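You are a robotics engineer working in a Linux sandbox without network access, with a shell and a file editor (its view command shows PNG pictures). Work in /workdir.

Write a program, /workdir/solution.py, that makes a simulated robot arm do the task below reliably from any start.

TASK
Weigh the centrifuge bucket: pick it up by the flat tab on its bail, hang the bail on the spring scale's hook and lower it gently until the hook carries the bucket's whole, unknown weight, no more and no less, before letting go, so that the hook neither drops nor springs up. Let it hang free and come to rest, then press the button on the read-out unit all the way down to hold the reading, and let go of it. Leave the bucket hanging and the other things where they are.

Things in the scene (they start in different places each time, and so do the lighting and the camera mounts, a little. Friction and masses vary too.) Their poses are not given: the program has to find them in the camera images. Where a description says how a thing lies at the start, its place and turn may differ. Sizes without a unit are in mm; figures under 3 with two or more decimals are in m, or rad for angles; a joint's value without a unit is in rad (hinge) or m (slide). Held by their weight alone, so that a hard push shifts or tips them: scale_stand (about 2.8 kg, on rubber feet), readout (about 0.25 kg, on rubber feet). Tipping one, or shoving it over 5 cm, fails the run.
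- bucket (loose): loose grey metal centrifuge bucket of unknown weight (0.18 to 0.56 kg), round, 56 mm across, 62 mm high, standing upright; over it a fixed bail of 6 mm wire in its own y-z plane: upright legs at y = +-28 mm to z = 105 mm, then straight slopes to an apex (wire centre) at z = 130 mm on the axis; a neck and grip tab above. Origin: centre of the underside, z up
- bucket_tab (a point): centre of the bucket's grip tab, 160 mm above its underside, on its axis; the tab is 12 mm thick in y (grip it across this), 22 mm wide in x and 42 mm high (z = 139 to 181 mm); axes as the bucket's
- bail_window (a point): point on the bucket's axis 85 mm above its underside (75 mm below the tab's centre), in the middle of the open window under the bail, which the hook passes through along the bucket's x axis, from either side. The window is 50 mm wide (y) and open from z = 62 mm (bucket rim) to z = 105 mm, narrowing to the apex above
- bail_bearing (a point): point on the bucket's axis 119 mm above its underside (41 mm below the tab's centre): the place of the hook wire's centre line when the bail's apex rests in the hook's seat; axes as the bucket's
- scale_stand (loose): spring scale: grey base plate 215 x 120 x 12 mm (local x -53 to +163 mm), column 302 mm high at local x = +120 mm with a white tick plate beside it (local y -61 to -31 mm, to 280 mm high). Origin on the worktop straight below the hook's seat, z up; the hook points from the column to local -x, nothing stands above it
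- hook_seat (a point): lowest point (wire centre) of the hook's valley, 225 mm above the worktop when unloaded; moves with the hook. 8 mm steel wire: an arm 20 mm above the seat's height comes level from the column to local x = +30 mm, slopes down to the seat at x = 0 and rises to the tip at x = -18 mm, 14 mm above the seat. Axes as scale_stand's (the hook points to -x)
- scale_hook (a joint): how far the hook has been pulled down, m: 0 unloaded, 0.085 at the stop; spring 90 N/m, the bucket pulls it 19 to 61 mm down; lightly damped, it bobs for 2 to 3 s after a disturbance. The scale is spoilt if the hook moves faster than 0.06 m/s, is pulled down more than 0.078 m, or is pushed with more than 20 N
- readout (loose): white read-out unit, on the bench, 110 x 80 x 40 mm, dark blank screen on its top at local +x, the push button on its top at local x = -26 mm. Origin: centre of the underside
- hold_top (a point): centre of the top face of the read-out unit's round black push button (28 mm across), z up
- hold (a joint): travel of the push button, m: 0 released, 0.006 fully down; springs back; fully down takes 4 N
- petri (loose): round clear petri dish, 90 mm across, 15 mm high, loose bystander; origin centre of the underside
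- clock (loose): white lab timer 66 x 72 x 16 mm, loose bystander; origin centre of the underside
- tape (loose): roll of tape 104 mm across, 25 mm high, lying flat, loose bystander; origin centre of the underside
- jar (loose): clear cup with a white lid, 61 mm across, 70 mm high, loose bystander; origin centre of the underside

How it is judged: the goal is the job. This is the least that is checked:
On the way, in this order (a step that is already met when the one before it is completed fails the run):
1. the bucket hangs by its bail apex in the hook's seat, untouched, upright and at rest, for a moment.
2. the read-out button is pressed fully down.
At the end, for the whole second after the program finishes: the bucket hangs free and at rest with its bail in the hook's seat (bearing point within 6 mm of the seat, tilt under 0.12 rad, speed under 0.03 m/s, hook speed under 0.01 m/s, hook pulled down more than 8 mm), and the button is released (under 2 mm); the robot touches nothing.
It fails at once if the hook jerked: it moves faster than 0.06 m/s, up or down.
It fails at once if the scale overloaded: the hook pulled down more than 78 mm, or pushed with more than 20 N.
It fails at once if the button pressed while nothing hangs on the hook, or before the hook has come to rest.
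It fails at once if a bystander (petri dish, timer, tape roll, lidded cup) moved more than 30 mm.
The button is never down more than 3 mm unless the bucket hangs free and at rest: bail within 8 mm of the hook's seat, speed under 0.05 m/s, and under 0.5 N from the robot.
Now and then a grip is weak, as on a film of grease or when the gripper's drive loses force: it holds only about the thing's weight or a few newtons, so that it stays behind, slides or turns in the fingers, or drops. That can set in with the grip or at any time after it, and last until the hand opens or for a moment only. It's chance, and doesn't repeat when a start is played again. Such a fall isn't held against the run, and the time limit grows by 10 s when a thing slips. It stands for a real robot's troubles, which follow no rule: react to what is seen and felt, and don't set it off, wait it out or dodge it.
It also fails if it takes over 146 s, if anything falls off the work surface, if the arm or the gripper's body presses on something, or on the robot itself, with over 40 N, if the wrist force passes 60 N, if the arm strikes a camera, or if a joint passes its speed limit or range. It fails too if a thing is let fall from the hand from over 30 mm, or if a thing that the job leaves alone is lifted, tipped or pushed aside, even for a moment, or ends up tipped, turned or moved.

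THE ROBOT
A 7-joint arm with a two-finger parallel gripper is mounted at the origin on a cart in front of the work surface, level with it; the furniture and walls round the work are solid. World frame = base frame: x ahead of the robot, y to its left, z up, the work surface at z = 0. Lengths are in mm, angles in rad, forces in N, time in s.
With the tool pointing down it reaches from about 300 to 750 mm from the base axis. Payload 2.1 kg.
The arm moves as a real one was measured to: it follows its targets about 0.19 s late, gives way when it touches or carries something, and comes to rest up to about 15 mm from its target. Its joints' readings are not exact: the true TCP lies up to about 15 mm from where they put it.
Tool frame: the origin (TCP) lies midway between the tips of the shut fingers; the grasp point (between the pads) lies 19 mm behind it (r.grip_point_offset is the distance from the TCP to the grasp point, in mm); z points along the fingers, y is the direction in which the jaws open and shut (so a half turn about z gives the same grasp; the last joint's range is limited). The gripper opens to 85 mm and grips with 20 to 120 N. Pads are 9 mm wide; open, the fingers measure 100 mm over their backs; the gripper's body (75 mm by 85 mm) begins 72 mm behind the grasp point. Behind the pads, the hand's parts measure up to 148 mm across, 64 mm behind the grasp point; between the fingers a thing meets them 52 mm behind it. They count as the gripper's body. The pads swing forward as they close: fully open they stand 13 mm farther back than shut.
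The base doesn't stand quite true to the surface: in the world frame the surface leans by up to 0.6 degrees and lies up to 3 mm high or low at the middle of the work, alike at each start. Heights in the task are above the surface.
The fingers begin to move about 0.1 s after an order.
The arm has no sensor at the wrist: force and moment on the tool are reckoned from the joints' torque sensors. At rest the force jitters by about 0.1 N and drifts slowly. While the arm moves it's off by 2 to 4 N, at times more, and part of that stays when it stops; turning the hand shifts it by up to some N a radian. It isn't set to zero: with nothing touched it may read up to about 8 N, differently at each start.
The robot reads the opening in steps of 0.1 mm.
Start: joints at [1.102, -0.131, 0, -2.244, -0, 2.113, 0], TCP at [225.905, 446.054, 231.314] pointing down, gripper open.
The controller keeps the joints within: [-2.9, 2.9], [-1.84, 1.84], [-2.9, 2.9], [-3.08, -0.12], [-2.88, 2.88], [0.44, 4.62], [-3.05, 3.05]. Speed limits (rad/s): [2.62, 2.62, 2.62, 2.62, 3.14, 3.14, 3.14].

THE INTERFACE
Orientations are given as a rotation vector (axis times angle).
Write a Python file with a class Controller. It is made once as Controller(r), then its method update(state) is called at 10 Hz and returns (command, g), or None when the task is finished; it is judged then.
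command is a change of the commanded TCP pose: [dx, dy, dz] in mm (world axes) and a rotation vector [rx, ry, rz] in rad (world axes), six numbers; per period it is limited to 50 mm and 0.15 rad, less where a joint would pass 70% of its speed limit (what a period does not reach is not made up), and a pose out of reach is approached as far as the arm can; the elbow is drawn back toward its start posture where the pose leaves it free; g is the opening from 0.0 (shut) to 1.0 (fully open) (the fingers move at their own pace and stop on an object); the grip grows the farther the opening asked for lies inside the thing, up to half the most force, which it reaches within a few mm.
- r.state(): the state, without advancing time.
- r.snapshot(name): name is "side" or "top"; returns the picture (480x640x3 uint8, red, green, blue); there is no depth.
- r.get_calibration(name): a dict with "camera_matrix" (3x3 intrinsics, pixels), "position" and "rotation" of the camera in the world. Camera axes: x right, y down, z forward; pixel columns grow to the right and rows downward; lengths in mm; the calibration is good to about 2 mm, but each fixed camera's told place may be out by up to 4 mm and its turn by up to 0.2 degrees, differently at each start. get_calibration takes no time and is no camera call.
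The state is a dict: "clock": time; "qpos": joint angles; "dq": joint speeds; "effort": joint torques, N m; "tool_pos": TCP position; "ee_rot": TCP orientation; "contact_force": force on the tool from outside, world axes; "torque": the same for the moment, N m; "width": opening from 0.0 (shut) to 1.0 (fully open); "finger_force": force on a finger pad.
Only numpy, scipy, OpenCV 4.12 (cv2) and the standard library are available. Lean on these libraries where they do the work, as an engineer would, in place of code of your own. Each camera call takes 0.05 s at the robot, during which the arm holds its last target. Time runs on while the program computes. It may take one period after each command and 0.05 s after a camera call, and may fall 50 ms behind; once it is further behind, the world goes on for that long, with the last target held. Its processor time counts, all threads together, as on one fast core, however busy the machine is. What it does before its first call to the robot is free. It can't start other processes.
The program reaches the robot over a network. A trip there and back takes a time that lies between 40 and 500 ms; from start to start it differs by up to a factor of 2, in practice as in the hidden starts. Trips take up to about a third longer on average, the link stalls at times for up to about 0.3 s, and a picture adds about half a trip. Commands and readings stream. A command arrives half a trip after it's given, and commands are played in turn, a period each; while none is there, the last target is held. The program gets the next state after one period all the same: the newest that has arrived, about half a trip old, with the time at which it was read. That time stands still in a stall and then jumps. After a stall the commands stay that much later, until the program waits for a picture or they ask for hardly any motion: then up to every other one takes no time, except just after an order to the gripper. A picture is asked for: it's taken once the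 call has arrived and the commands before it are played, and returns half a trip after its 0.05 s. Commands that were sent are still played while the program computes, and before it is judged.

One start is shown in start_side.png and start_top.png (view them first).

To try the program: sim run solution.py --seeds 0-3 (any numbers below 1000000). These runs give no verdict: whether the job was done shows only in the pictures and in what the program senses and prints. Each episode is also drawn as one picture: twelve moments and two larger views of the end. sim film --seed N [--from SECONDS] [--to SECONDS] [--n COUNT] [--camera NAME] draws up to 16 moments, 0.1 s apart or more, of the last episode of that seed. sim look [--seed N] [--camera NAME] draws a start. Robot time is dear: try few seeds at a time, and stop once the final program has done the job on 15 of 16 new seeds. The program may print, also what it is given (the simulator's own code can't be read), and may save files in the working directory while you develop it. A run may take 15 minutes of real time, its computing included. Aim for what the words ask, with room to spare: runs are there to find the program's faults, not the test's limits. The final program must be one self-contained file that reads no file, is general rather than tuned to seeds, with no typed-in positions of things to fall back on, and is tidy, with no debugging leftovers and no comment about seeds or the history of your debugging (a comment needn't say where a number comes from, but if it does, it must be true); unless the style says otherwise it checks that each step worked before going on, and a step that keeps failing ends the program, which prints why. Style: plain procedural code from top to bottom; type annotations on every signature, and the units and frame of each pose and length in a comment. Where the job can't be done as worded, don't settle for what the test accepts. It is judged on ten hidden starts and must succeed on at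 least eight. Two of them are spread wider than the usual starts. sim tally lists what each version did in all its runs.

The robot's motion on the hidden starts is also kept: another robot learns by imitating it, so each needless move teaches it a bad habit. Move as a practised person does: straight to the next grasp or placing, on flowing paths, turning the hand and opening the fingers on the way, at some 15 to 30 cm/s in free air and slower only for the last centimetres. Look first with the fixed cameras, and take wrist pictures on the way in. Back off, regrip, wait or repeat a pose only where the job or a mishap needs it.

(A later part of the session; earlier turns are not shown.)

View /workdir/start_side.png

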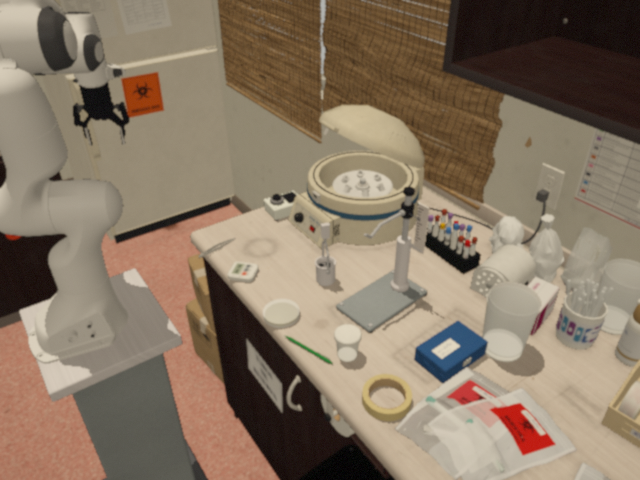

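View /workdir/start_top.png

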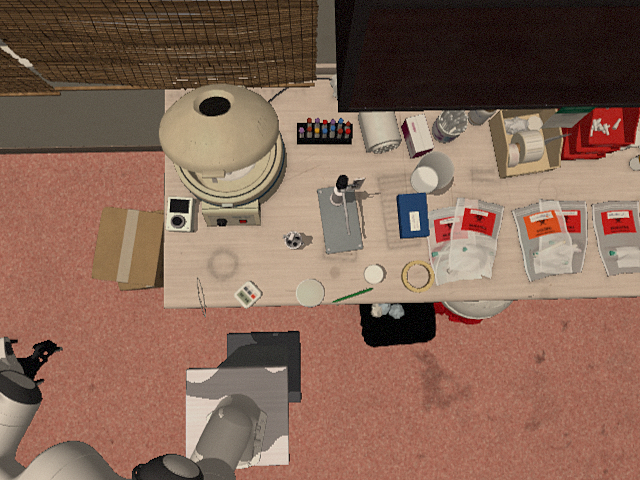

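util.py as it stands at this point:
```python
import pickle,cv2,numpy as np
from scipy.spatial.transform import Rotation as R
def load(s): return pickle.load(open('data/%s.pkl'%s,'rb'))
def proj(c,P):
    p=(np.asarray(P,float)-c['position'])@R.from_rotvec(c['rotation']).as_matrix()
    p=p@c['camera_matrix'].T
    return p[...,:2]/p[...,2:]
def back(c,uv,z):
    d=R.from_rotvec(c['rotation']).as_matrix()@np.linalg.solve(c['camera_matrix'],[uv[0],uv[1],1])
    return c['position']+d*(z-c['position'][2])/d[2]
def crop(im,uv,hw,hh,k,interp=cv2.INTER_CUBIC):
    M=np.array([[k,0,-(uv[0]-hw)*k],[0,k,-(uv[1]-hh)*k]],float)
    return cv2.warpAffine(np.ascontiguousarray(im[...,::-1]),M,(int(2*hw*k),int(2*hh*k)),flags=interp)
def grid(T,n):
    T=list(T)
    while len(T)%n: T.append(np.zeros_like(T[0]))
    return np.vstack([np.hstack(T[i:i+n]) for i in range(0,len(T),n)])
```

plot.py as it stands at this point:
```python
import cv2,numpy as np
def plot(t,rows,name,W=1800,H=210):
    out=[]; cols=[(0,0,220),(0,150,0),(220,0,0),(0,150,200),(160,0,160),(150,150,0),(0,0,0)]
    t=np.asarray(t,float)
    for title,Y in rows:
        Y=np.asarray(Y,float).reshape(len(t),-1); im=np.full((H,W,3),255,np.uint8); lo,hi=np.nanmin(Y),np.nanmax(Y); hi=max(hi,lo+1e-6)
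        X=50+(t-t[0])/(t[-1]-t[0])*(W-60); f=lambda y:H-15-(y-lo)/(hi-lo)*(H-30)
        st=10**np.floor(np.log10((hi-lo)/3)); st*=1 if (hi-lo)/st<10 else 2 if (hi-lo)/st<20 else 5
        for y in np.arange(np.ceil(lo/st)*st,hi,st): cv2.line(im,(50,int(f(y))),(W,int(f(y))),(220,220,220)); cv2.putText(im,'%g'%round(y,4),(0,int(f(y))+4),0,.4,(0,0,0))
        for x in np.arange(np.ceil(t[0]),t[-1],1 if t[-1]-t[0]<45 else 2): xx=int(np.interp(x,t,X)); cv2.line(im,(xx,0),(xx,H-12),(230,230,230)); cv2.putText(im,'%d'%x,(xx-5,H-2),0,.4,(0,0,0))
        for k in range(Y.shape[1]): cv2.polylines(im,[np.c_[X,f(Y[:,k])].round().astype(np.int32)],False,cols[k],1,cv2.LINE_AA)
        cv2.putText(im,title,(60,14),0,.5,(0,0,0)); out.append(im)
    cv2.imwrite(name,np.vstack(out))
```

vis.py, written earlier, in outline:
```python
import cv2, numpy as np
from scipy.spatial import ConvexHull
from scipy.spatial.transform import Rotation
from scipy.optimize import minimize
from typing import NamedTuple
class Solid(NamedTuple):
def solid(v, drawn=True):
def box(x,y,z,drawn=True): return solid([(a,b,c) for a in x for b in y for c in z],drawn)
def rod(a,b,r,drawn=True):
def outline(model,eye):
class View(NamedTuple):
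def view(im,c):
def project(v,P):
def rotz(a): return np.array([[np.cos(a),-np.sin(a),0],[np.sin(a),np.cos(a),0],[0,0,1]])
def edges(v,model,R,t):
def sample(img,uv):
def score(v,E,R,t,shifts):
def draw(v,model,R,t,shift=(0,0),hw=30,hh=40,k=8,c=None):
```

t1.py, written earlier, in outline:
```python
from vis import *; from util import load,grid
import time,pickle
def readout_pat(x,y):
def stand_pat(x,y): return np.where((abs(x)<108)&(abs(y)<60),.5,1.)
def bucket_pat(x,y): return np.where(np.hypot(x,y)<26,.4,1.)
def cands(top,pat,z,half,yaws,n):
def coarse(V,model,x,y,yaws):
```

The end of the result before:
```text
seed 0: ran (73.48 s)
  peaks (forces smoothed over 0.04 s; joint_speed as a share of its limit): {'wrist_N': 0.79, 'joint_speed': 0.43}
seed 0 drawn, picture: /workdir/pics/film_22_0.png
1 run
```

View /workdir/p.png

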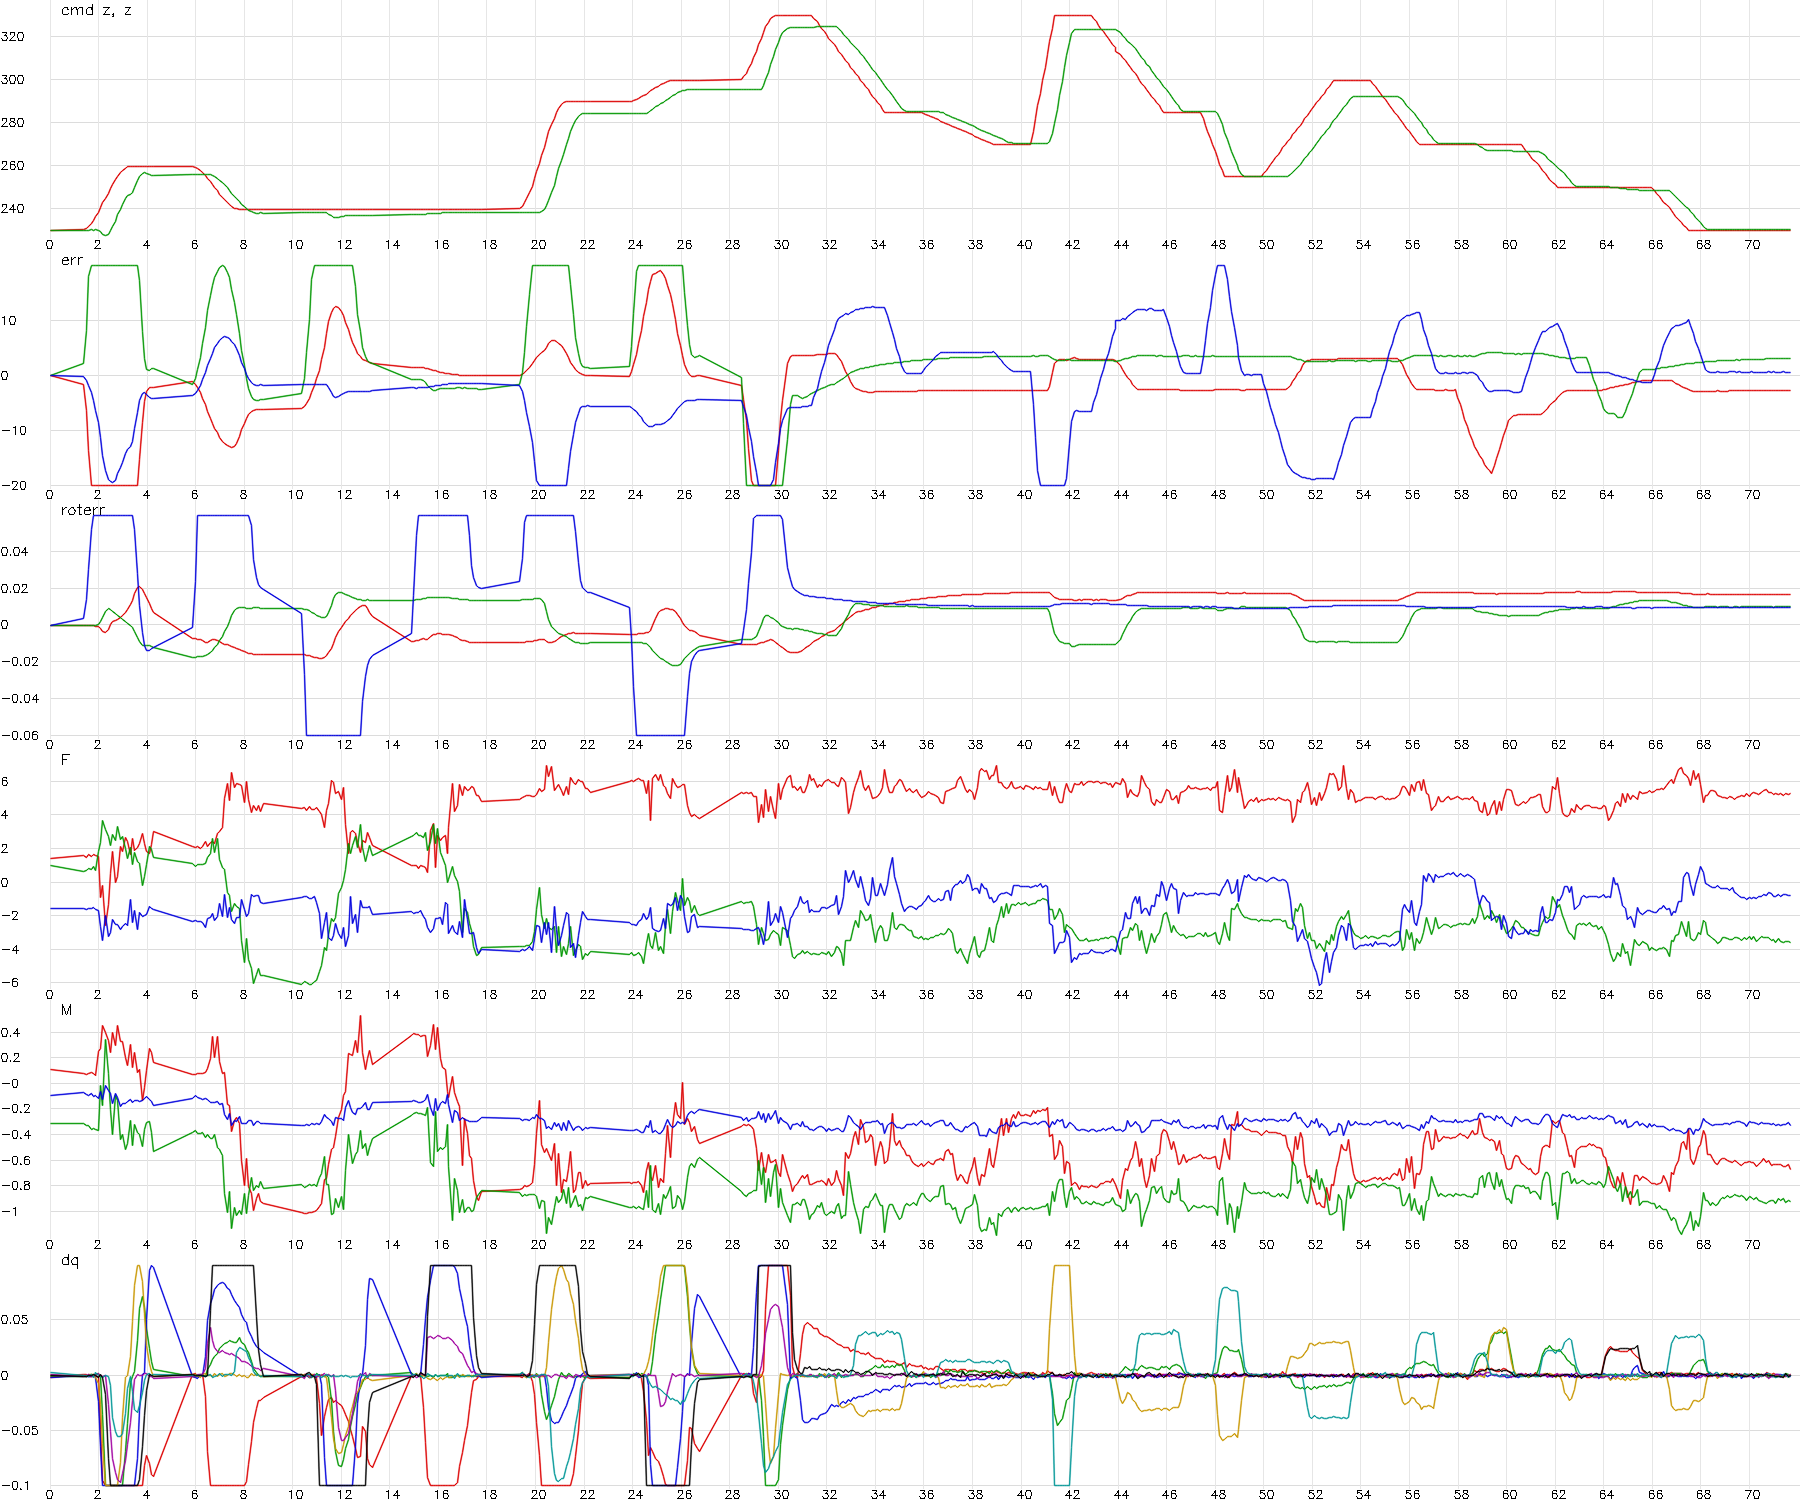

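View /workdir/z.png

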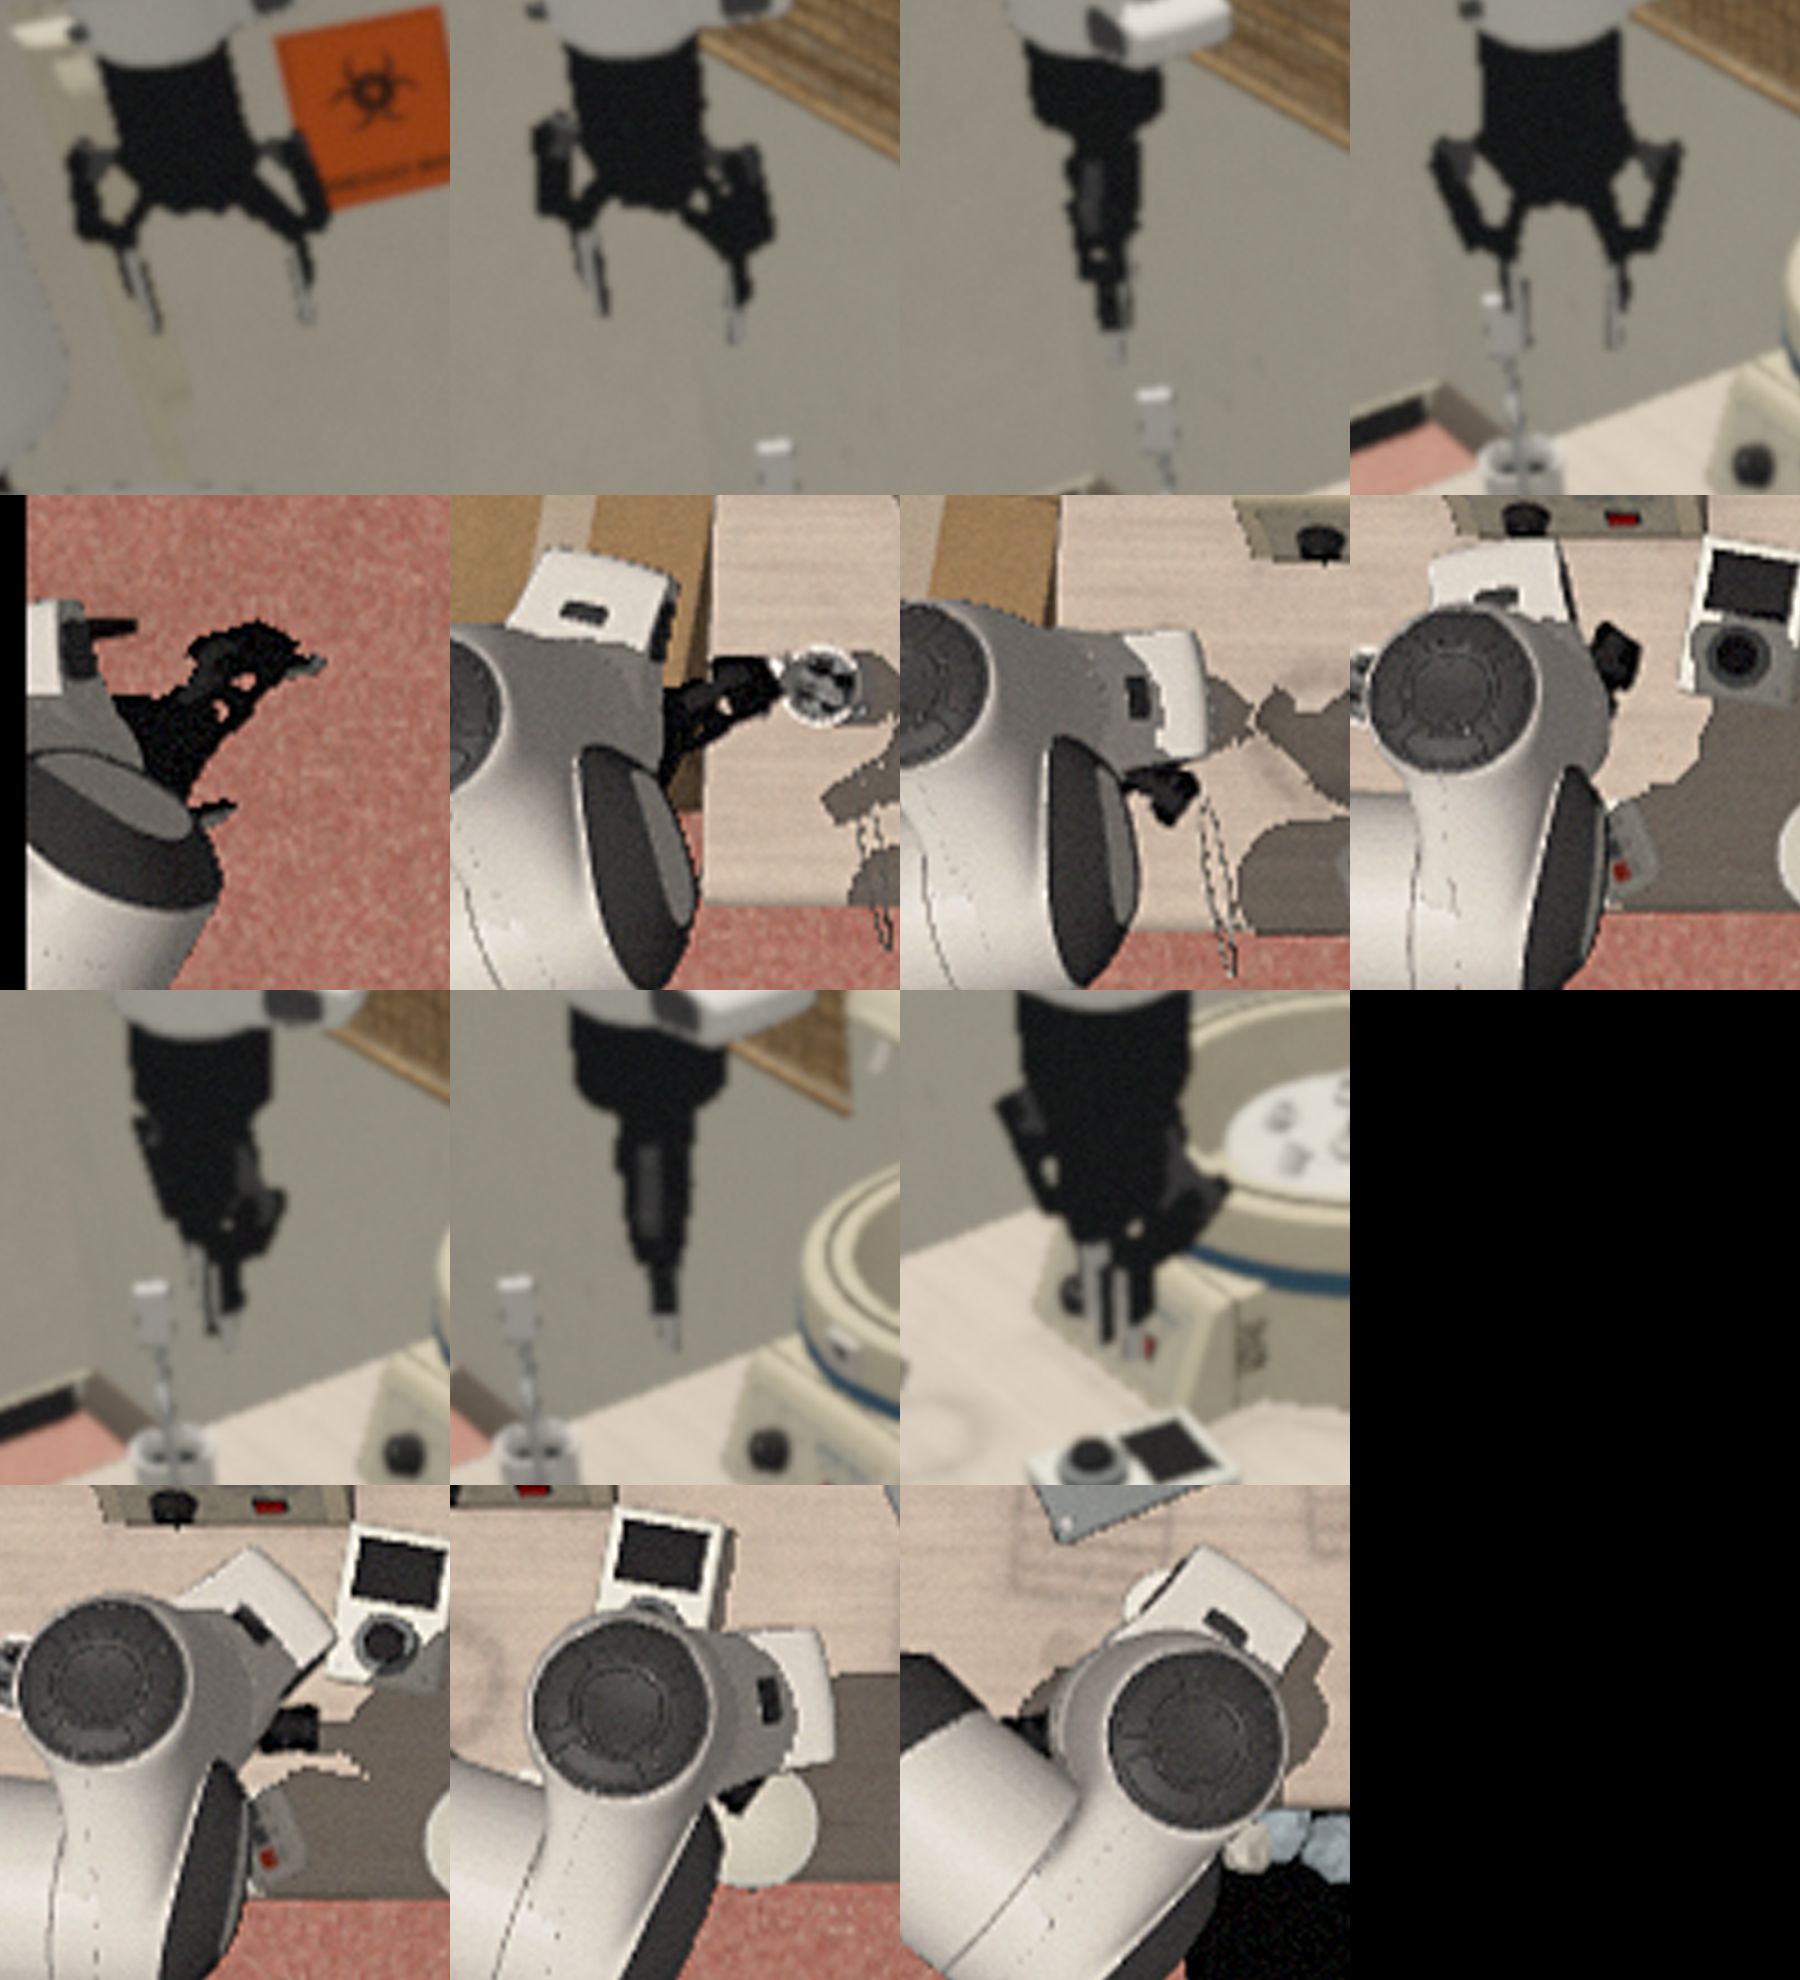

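```bash
cd /workdir; cat > kin.py <<'E'
import numpy as np
from scipy.spatial.transform import Rotation as R
DH=[(0,333,0),(0,0,-1),(0,316,1),(82.5,0,1),(-82.5,384,-1),(0,0,1),(88,0,1)]
def frames(q):
    T=np.eye(4); out=[]
    for (a,d,al),t in zip(DH,q):
        A=np.eye(4); A[:3,:3]=R.from_euler('XZ',[al*np.pi/2,t]).as_matrix(); A[:3,3]=[a,-np.sin(al*np.pi/2)*d,np.cos(al*np.pi/2)*d]
        T=T@A; out.append(T)
    return out
def jac(q,p):
    F=frames(q); return np.array([np.r_[np.cross(T[:3,2],(p-T[:3,3])/1000),T[:3,2]] for T in F]).T
E
python3 - <<'E'
from util import *; from plot import plot; from kin import *
L,P=load('exp1'); A=lambda k:np.array([l[k] for l in L])
for l in L[::150]:
    T=frames(l['qpos'])[-1]; print((l['tool_pos']-T[:3,3])@T[:3,:3], R.from_matrix(T[:3,:3].T@R.from_rotvec(l['ee_rot']).as_matrix()).as_rotvec())
L=[l for l in L if l['clock']>36]
tau=A('effort'); JF=np.array([jac(l['qpos'],l['tool_pos']).T@np.r_[l['contact_force'],l['torque']] for l in L])
q=A('qpos'); X=np.c_[q[:,[1,3,2,0]],np.ones(len(q))]
res=lambda Y:Y-X@np.linalg.lstsq(X,Y,rcond=None)[0]
plot(A('clock'),[('z',A('tool_pos')[:,2])]+[('j%d effort, -JF, sum'%(j+1),np.c_[res(tau)[:,j],-res(JF)[:,j],res(tau+JF)[:,j]]) for j in (0,1,2,3,4,5)],'p.png',H=220)
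print(np.diff(A('clock')).round(3)[:80]); print(q[-10:])
E
```

View /workdir/p.png

```text
[ 9.07269139e-14 -8.72560895e-13  2.98426000e+02] [ 1.58446939e-15 -4.17461582e-16 -2.25429221e-16]
[-4.25244843e-14 -9.19645764e-13  2.98426000e+02] [ 2.21281597e-15 -5.52764074e-16 -2.55397977e-16]
[ 2.90482493e-13 -7.83360475e-13  2.98426000e+02] [ 2.05570443e-15  5.56651962e-16 -1.28342968e-16]
[ 1.71674904e-13 -7.53455273e-13  2.98426000e+02] [ 1.63954167e-15  3.18277703e-16 -1.15779035e-16]
[ 1.86448614e-13 -8.03166714e-13  2.98426000e+02] [ 1.98493799e-15  7.88565043e-17 -4.39281107e-17]
[0.108 0.1   0.1   0.1   0.108 0.1   0.1   0.1   0.1   0.1   0.092 0.108
 0.1   0.092 0.108 0.1   0.092 0.108 0.092 0.1   0.108 0.092 0.1   0.1
 0.1   0.108 0.1   0.075 0.1   0.117 0.092 0.117 0.1   0.1   0.1   0.1
 0.092 0.108 0.1   0.1   0.092 0.108 0.1   0.1   0.083 0.117 0.1   0.075
 0.117 0.1   0.1   0.108 0.092 0.108 0.1   0.1   0.1   0.092 0.108 0.092
 0.1   0.108 0.1   0.1   0.092 0.108 0.1   0.1   0.1   0.1   0.092 0.1
 0.1   0.092 0.117 0.1   0.092 0.108 0.    0.2  ]
[[-0.17904538 -0.14017713  0.01430418 -2.25260218  0.01988301  2.09949981
  -0.18495216]
 [-0.17903868 -0.14015326  0.01428269 -2.25259677  0.01988343  2.09951623
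  -0.18496172]
 [-0.17898439 -0.14016307  0.01433631 -2.2525921   0.01988948  2.09953005
  -0.18493626]
 [-0.17897826 -0.140145    0.01429858 -2.25259074  0.01989418  2.09952083
  -0.18490984]
 [-0.17898192 -0.14014703  0.01432037 -2.25260183  0.01992059  2.09952371
  -0.1848663 ]
 [-0.17892165 -0.14015424  0.01429712 -2.25261247  0.01988309  2.0994767
  -0.18486492]
 [-0.17890483 -0.14016695  0.01432304 -2.25258969  0.01988828  2.09950878
  -0.18485138]
 [-0.17887517 -0.14015618  0.01430209 -2.2525909   0.01986306  2.09951282
  -0.18483083]
 [-0.17885065 -0.14015176  0.01432895 -2.2526147   0.01986035  2.0995351
  -0.18481463]
 [-0.17881177 -0.14012922  0.01429704 -2.25260441  0.01989388  2.09950758
  -0.18479915]]
```

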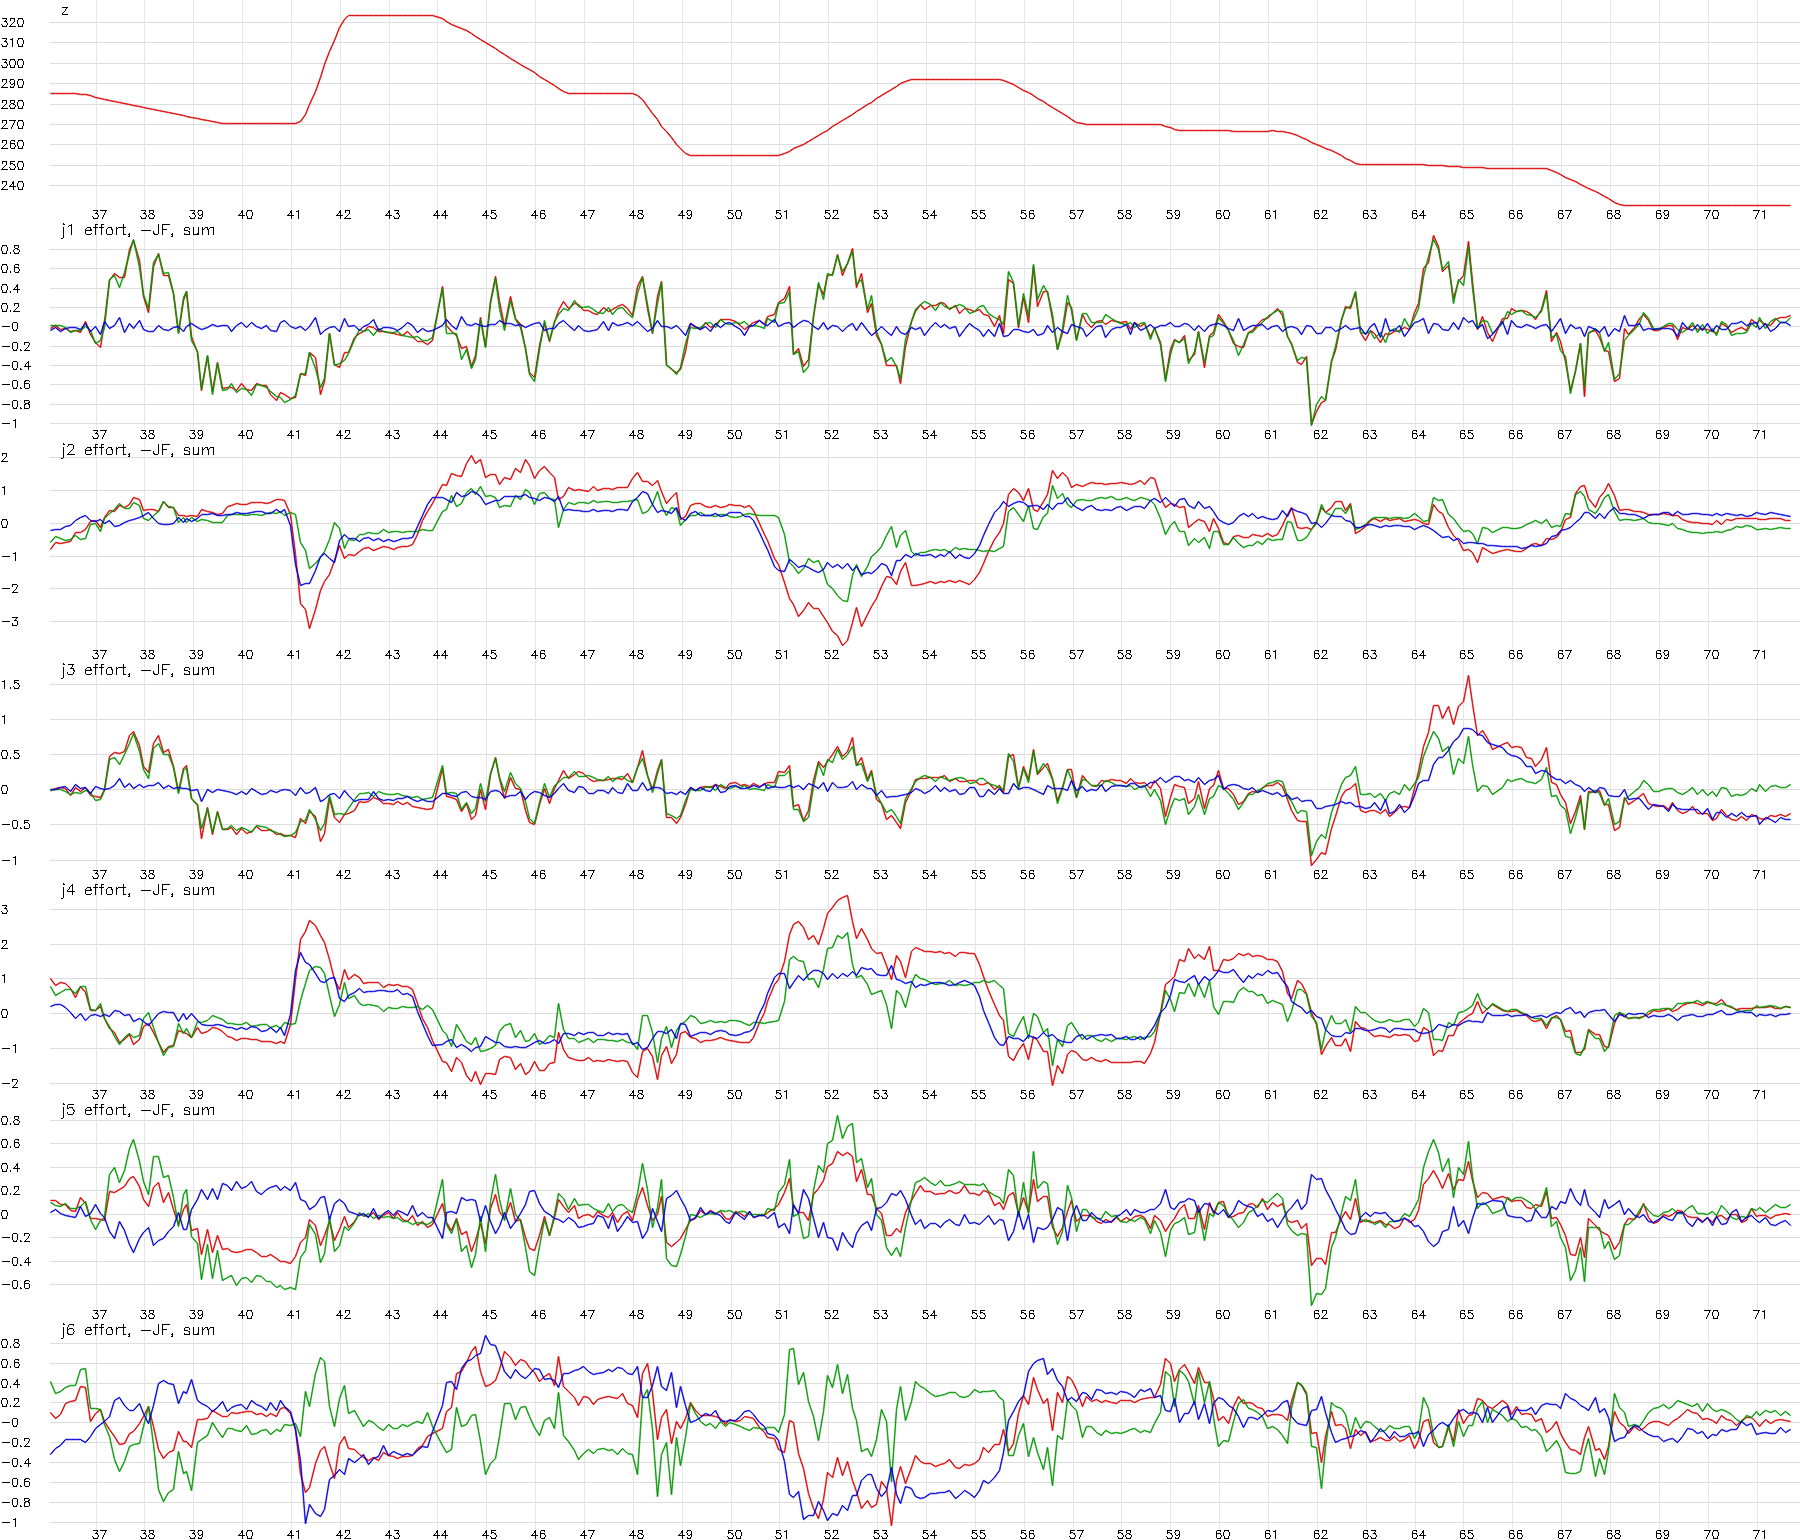

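```bash
cd /workdir; cat > t2.py <<'E'
from vis import *; from util import load,grid
from t1 import coarse,fine
import time,pickle
REG=(250.,830.,-600.,440.); RES=3.5
def cands(top,model,z,band,yaws,n):
    im=np.sqrt(ortho(top,z,*REG,RES).astype(np.float32)+10)
    g=cv2.Sobel(im,-1,1,0)/8+1j*cv2.Sobel(im,-1,0,1)/8
    f=g*g/(np.abs(g)**2+.25**2); F=cv2.GaussianBlur(np.dstack([f.real,f.imag]).astype(np.float32),(0,0),.8)
    P,T=outline(model,np.array([0,0,1e5])); k=np.abs(P[:,2]-z)<band; P=P[k,0]+1j*P[k,1]; T=T[k,0]+1j*T[k,1]
    half=int(np.abs(P).max()/RES)+2; M=[]
    for a in yaws:
        p=P*np.exp(1j*a)/RES; t=T*np.exp(1j*a); w=-t*t/(np.abs(t)+1e-9)/np.abs(T).sum(); K=np.zeros((2*half+1,2*half+1,2),np.float32)
        np.add.at(K,(np.rint(p.imag).astype(int)+half,np.rint(p.real).astype(int)+half),np.c_[w.real,w.imag])
        M.append(cv2.filter2D(F[...,0],-1,K[...,0])+cv2.filter2D(F[...,1],-1,K[...,1]))
    M=np.array(M);best=M.max(0); out=[]
    for _ in range(n):
        _,s,_,(i,j)=cv2.minMaxLoc(best); out.append((REG[0]+i*RES,REG[2]+j*RES,yaws[M[:,j,i].argmax()],s)); cv2.circle(best,(i,j),5,-1,-1)
    return out
if __name__=='__main__':
  out={}
  for s in range(20):
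    d=load(s); t0=time.process_time(); V=[view(d[n],d[n+'_cal']) for n in ('top','side')]
    o={}
    for k,m,z,band,yaws,n,da in (('R',READOUT,40,15,np.arange(0,6.28,.15),3,[0]),('S',STAND,12,3,np.arange(-1.5,1.51,.06),3,[0]),('B',BUCKET,62,3,[0],12,np.arange(0,3.14,.26))):
        c=cands(V[0],m,z,band,yaws,n); L=[(coarse(V,m,x,y,a+np.array(da)),x,y) for x,y,a,_ in c]
        print(s,k,' '.join('%.2f/%.2f'%(q[3],l[0][0]) for l,q in zip(L,c)),end=' | ');(_,a,sh),x,y=max(L,key=lambda l:l[0][0]); o[k]=v=fine(V,m,x,y,a,sh)
        print(round(v[0],2),v[1][:2].round(),round(v[2],2),v[3].round(1).ravel(),round(time.process_time()-t0,2))
    out[s]=o
  pickle.dump(out,open('fits.pkl','wb'))
E
python3 t2.py | sort -k2,2 -s
```

```text
0 B 0.70/0.70 0.55/0.69 0.52/0.61 0.51/0.64 0.48/0.57 0.42/0.62 0.42/0.54 0.38/0.63 0.36/0.56 0.33/0.54 0.32/0.48 0.32/0.39 | 0.71 [ 474. -383.] 1.05 [ 0.9 -0.6 -1.3 -1.5] 1.22
1 B 0.69/0.66 0.58/0.73 0.53/0.65 0.53/0.89 0.49/0.50 0.42/0.57 0.38/0.65 0.36/0.49 0.36/0.58 0.35/0.43 0.35/0.66 0.35/0.43 | 0.93 [534. 156.] 0.3 [-3.4 -0.9  2.7  0.2] 1.27
2 B 0.62/0.64 0.58/0.74 0.55/0.52 0.51/0.66 0.51/0.56 0.48/0.59 0.46/0.80 0.41/0.74 0.40/0.70 0.36/0.42 0.35/0.68 0.35/0.60 | 0.82 [534. 174.] 0.55 [-4.2 -2.  -1.8 -3.1] 1.23
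3 B 0.73/0.78 0.51/0.59 0.50/0.63 0.48/0.57 0.47/0.92 0.39/0.58 0.39/0.56 0.37/0.54 0.36/0.46 0.35/0.66 0.34/0.48 0.34/0.51 | 0.98 [554. 146.] 2.17 [-3.6 -0.6 -1.5 -1.4] 1.25
4 B 0.56/0.73 0.49/1.04 0.45/0.65 0.38/0.58 0.38/0.64 0.36/0.57 0.36/0.82 0.33/0.50 0.33/0.59 0.31/0.52 0.31/0.48 0.30/0.43 | 1.11 [436. 180.] 1.62 [-0.5 -2.3  2.1  1. ] 1.22
5 B 0.64/0.68 0.51/0.62 0.50/0.54 0.49/0.54 0.47/0.93 0.45/0.57 0.39/0.60 0.38/0.54 0.37/0.66 0.37/0.48 0.34/0.53 0.32/0.48 | 0.97 [ 568. -138.] 2.37 [-2.1 -1.5  0.5 -1.3] 1.2
6 B 0.56/0.61 0.46/0.55 0.43/0.57 0.43/0.52 0.39/0.56 0.38/0.49 0.37/0.82 0.36/0.60 0.34/0.50 0.32/0.45 0.31/0.55 0.30/0.47 | 0.86 [ 509. -117.] 2.08 [-2.9 -2.4  1.2 -2.3] 1.19
7 B 0.53/0.72 0.52/0.66 0.50/0.67 0.42/0.54 0.39/0.59 0.39/0.73 0.37/0.48 0.35/1.13 0.35/0.63 0.31/0.48 0.31/0.52 0.29/0.47 | 1.18 [474. -36.] 1.35 [-1.4  0.8 -3.3 -0.2] 1.22
8 B 0.53/0.65 0.52/0.71 0.51/0.59 0.46/0.55 0.44/0.61 0.40/0.55 0.40/0.94 0.35/0.65 0.33/0.56 0.33/0.45 0.31/0.39 0.30/0.54 | 0.96 [534. -12.] 0.78 [-3.2  0.1 -0.1  0.4] 1.2
9 B 0.57/0.62 0.54/0.70 0.51/0.65 0.51/0.56 0.47/0.53 0.44/0.53 0.43/0.65 0.37/0.41 0.35/0.67 0.33/0.54 0.32/1.01 0.32/0.54 | 1.06 [530. -12.] 1.79 [-3.4 -0.8 -4.1  0. ] 1.2
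10 B 0.68/0.71 0.58/0.66 0.56/0.66 0.55/0.81 0.51/0.53 0.47/0.59 0.45/0.50 0.45/0.50 0.39/0.52 0.38/0.59 0.36/0.46 0.32/0.50 | 0.89 [607. 142.] 0.35 [-3.8 -2.3 -1.6 -2.5] 1.2
11 B 0.64/0.55 0.56/0.55 0.56/0.47 0.53/0.70 0.52/0.64 0.50/0.55 0.47/0.60 0.44/0.53 0.43/0.56 0.43/0.58 0.40/0.88 0.37/0.52 | 0.95 [526. -30.] 1.32 [-1.9 -1.5  1.4 -3.8] 1.25
12 B 0.52/0.72 0.52/0.65 0.49/0.56 0.48/0.55 0.44/0.70 0.42/0.62 0.39/0.52 0.39/0.57 0.34/1.01 0.31/0.38 0.31/0.55 0.30/0.58 | 1.03 [498.  16.] 1.84 [-3.7 -0.3 -3.  -0. ] 1.25
13 B 0.74/0.77 0.54/0.61 0.53/0.61 0.47/0.56 0.42/0.62 0.39/0.52 0.37/0.51 0.36/0.91 0.35/0.44 0.34/0.52 0.32/0.48 0.30/0.58 | 0.94 [ 516. -215.] 1.86 [-1.1 -2.2  0.8  0.3] 1.24
14 B 0.66/0.68 0.54/0.60 0.51/0.54 0.51/0.53 0.47/0.66 0.46/0.47 0.46/0.58 0.44/0.52 0.39/0.49 0.38/0.67 0.37/0.96 0.32/0.52 | 0.98 [450. -16.] 1.86 [-0.9  1.1 -0.3  2.2] 1.22
15 B 0.52/0.58 0.45/0.54 0.45/0.58 0.43/0.52 0.37/0.54 0.36/0.51 0.36/0.99 0.33/0.51 0.32/0.63 0.32/0.55 0.32/0.48 0.31/0.63 | 1.02 [ 456. -145.] 0.81 [2.8 0.1 2.7 2.6] 1.25
16 B 0.54/1.06 0.51/0.63 0.50/0.66 0.49/0.60 0.47/0.58 0.45/0.45 0.41/0.64 0.37/0.45 0.36/0.53 0.35/0.50 0.34/0.50 0.33/0.50 | 1.1 [530.  76.] 2.64 [-3.  -1.8  1.  -1.4] 1.24
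17 B 0.62/0.67 0.57/0.69 0.48/0.63 0.44/0.59 0.41/0.52 0.41/0.56 0.39/0.42 0.38/0.65 0.34/0.52 0.30/0.41 0.30/0.42 0.29/0.48 | 0.69 [467.   6.] 0.51 [1.  0.2 2.2 3.1] 1.23
18 B 0.66/0.75 0.63/0.66 0.55/0.58 0.52/0.55 0.50/0.65 0.49/0.58 0.45/0.87 0.40/0.52 0.38/0.49 0.34/0.51 0.33/0.56 0.32/0.41 | 0.97 [509. -22.] 1.34 [-2.9  1.5 -5.  -0.5] 1.28
19 B 0.65/0.73 0.57/0.61 0.52/0.57 0.48/0.61 0.47/0.60 0.41/0.55 0.41/0.54 0.37/0.42 0.33/0.86 0.32/0.46 0.30/0.54 0.30/0.41 | 0.9 [ 506. -170.] 0.82 [ 0.5 -2.1  2.7  1.5] 1.23
0 R 0.68/1.57 0.40/0.83 0.39/0.86 | 1.63 [ 544. -117.] 6.11 [-0.4 -0.5 -1.6  1.5] 0.29
1 R 0.69/1.62 0.42/0.95 0.40/0.85 | 1.65 [498. -36.] 6.14 [0.9 0.1 3.4 2.3] 0.27
2 R 0.62/1.49 0.39/0.88 0.33/0.82 | 1.59 [506. -82.] 6.08 [ 0.2  0.  -1.9 -1. ] 0.26
3 R 0.65/1.45 0.41/0.84 0.34/0.76 | 1.57 [ 520. -145.] 0.09 [-1.1  0.1 -0.1 -0.1] 0.25
4 R 0.63/1.60 0.41/0.85 0.34/0.80 | 1.62 [ 596. -173.] 6.15 [0.7 0.  1.3 0.2] 0.25
5 R 0.62/1.57 0.39/1.01 0.34/0.85 | 1.7 [554. 135.] 0.81 [-0.3  0.7 -1.9  0.3] 0.25
6 R 0.58/1.60 0.37/0.93 0.35/1.17 | 1.66 [534. 156.] 0.57 [ 0.6 -0.3  1.2  0.2] 0.25
7 R 0.66/1.60 0.40/0.87 0.33/0.81 | 1.66 [ 544. -148.] 5.86 [ 0.6 -0.2 -1.4  0.5] 0.24
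8 R 0.61/1.56 0.44/0.91 0.38/1.16 | 1.59 [544. 170.] 6.14 [1.6 0.2 2.  2.8] 0.24
9 R 0.66/1.66 0.41/1.01 0.36/0.87 | 1.69 [509. 156.] 5.72 [ 0.3  1.1 -4.3  2.2] 0.24
10 R 0.73/1.51 0.44/0.84 0.36/0.83 | 1.53 [ 551. -222.] 5.7 [ 0.4 -0.3 -0.9 -0.4] 0.25
11 R 0.73/1.47 0.39/0.79 0.37/0.78 | 1.55 [ 506. -173.] 0.01 [-0.5 -0.3  1.3 -3.1] 0.25
12 R 0.66/1.65 0.39/0.95 0.35/0.86 | 1.7 [ 474. -106.] 5.97 [ 1.  -0.  -1.4  1.6] 0.26
13 R 0.68/1.62 0.44/0.99 0.31/0.81 | 1.73 [523.  34.] 6.18 [ 0.5  0.3 -1.1  1.5] 0.26
14 R 0.69/1.48 0.46/0.72 0.37/0.86 | 1.53 [558. 170.] -0.02 [-0.2  0.5  0.8  2.3] 0.26
15 R 0.58/1.57 0.39/0.87 0.32/1.15 | 1.59 [495.  72.] 0.3 [0.9 0.2 0.7 2.5] 0.25
16 R 0.65/1.58 0.43/0.87 0.31/0.77 | 1.64 [ 520. -240.] 0.12 [-0.2  0.1  0.2 -0.5] 0.27
17 R 0.64/1.58 0.39/0.97 0.35/0.79 | 1.63 [495.   6.] 5.87 [-0.3 -0.3  1.3  1.9] 0.25
18 R 0.64/1.47 0.39/0.97 0.32/0.76 | 1.56 [558. 149.] 0.63 [ 0.2  0.4 -1.6  0.7] 0.26
19 R 0.64/1.56 0.36/0.89 0.35/0.82 | 1.67 [495. 118.] -0.05 [-0.4 -0.4  0.4  1.3] 0.25
0 S 0.45/0.45 0.45/1.18 0.44/0.46 | 1.2 [ 600. -348.] 0.42 [ 0.1  1.  -2.9  1.4] 0.61
1 S 0.52/1.25 0.49/0.51 0.46/0.46 | 1.31 [ 562. -302.] -0.08 [-1.1 -0.   3.2  1.7] 0.62
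2 S 0.52/1.23 0.44/0.64 0.43/0.48 | 1.29 [ 576. -306.] -0.14 [-1.1  0.3 -2.2 -0.8] 0.6
3 S 0.49/1.16 0.47/0.50 0.46/0.49 | 1.22 [ 554. -348.] 0.14 [-0.8  0.5 -0.3  1. ] 0.6
4 S 0.45/1.20 0.43/0.46 0.42/0.48 | 1.24 [ 534. -369.] 0.07 [-0.9 -0.4  1.3 -0.9] 0.58
5 S 0.57/1.35 0.47/0.49 0.46/0.48 | 1.37 [ 506. -355.] 0.48 [-0.   0.6 -0.9 -1.2] 0.58
6 S 0.50/1.18 0.46/0.57 0.45/0.51 | 1.21 [ 554. -390.] 0.31 [-0.9 -0.1 -0.8 -3.2] 0.58
7 S 0.51/1.22 0.46/0.49 0.44/0.47 | 1.24 [ 649. -302.] 0.13 [-0.8 -0.9 -1.3 -0.9] 0.56
8 S 0.58/1.31 0.46/0.43 0.46/0.43 | 1.41 [ 481. -422.] 0.1 [-1.1  0.3  1.4 -0.3] 0.56
9 S 0.49/1.23 0.47/0.57 0.46/0.44 | 1.25 [ 512. -362.] 0.23 [-1.2 -0.1 -3.5  0.7] 0.57
10 S 0.54/1.19 0.45/0.44 0.45/0.47 | 1.22 [ 572. -394.] -0.29 [-0.2 -0.3 -1.2 -1.6] 0.57
11 S 0.54/1.09 0.46/0.47 0.44/0.46 | 1.13 [ 642. -254.] -0.35 [-0.6 -0.7  1.7 -2.4] 0.59
12 S 0.48/1.31 0.47/0.47 0.46/0.51 | 1.32 [ 572. -250.] -0.49 [-0.6  1.2 -3.1  2.4] 0.6
13 S 0.48/1.18 0.44/0.46 0.42/0.45 | 1.22 [ 562. -338.] 0.36 [-0.4  0.7 -2.1  0.1] 0.6
14 S 0.57/1.29 0.46/0.42 0.45/0.43 | 1.33 [ 568. -372.] -0.2 [-0.6  0.2  0.4  0.5] 0.6
15 S 0.53/1.25 0.47/0.57 0.44/0.47 | 1.28 [ 534. -327.] -0.37 [-0.1 -0.   0.9  2.4] 0.6
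16 S 0.49/1.34 0.47/0.52 0.47/0.52 | 1.35 [ 582. -366.] 0.13 [-0.9 -1.1  0.9 -2.6] 0.6
17 S 0.47/1.24 0.43/0.48 0.43/0.44 | 1.26 [ 582. -390.] -0.05 [-0.9 -0.2  1.3 -0. ] 0.59
18 S 0.54/1.28 0.46/0.51 0.46/0.51 | 1.3 [ 484. -344.] -0.43 [-0.4 -0.2 -0.   0.5] 0.61
19 S 0.58/1.33 0.44/0.47 0.44/0.48 | 1.36 [ 628. -316.] -0.06 [-0.2 -0.7  1.6 -0.5] 0.59
```

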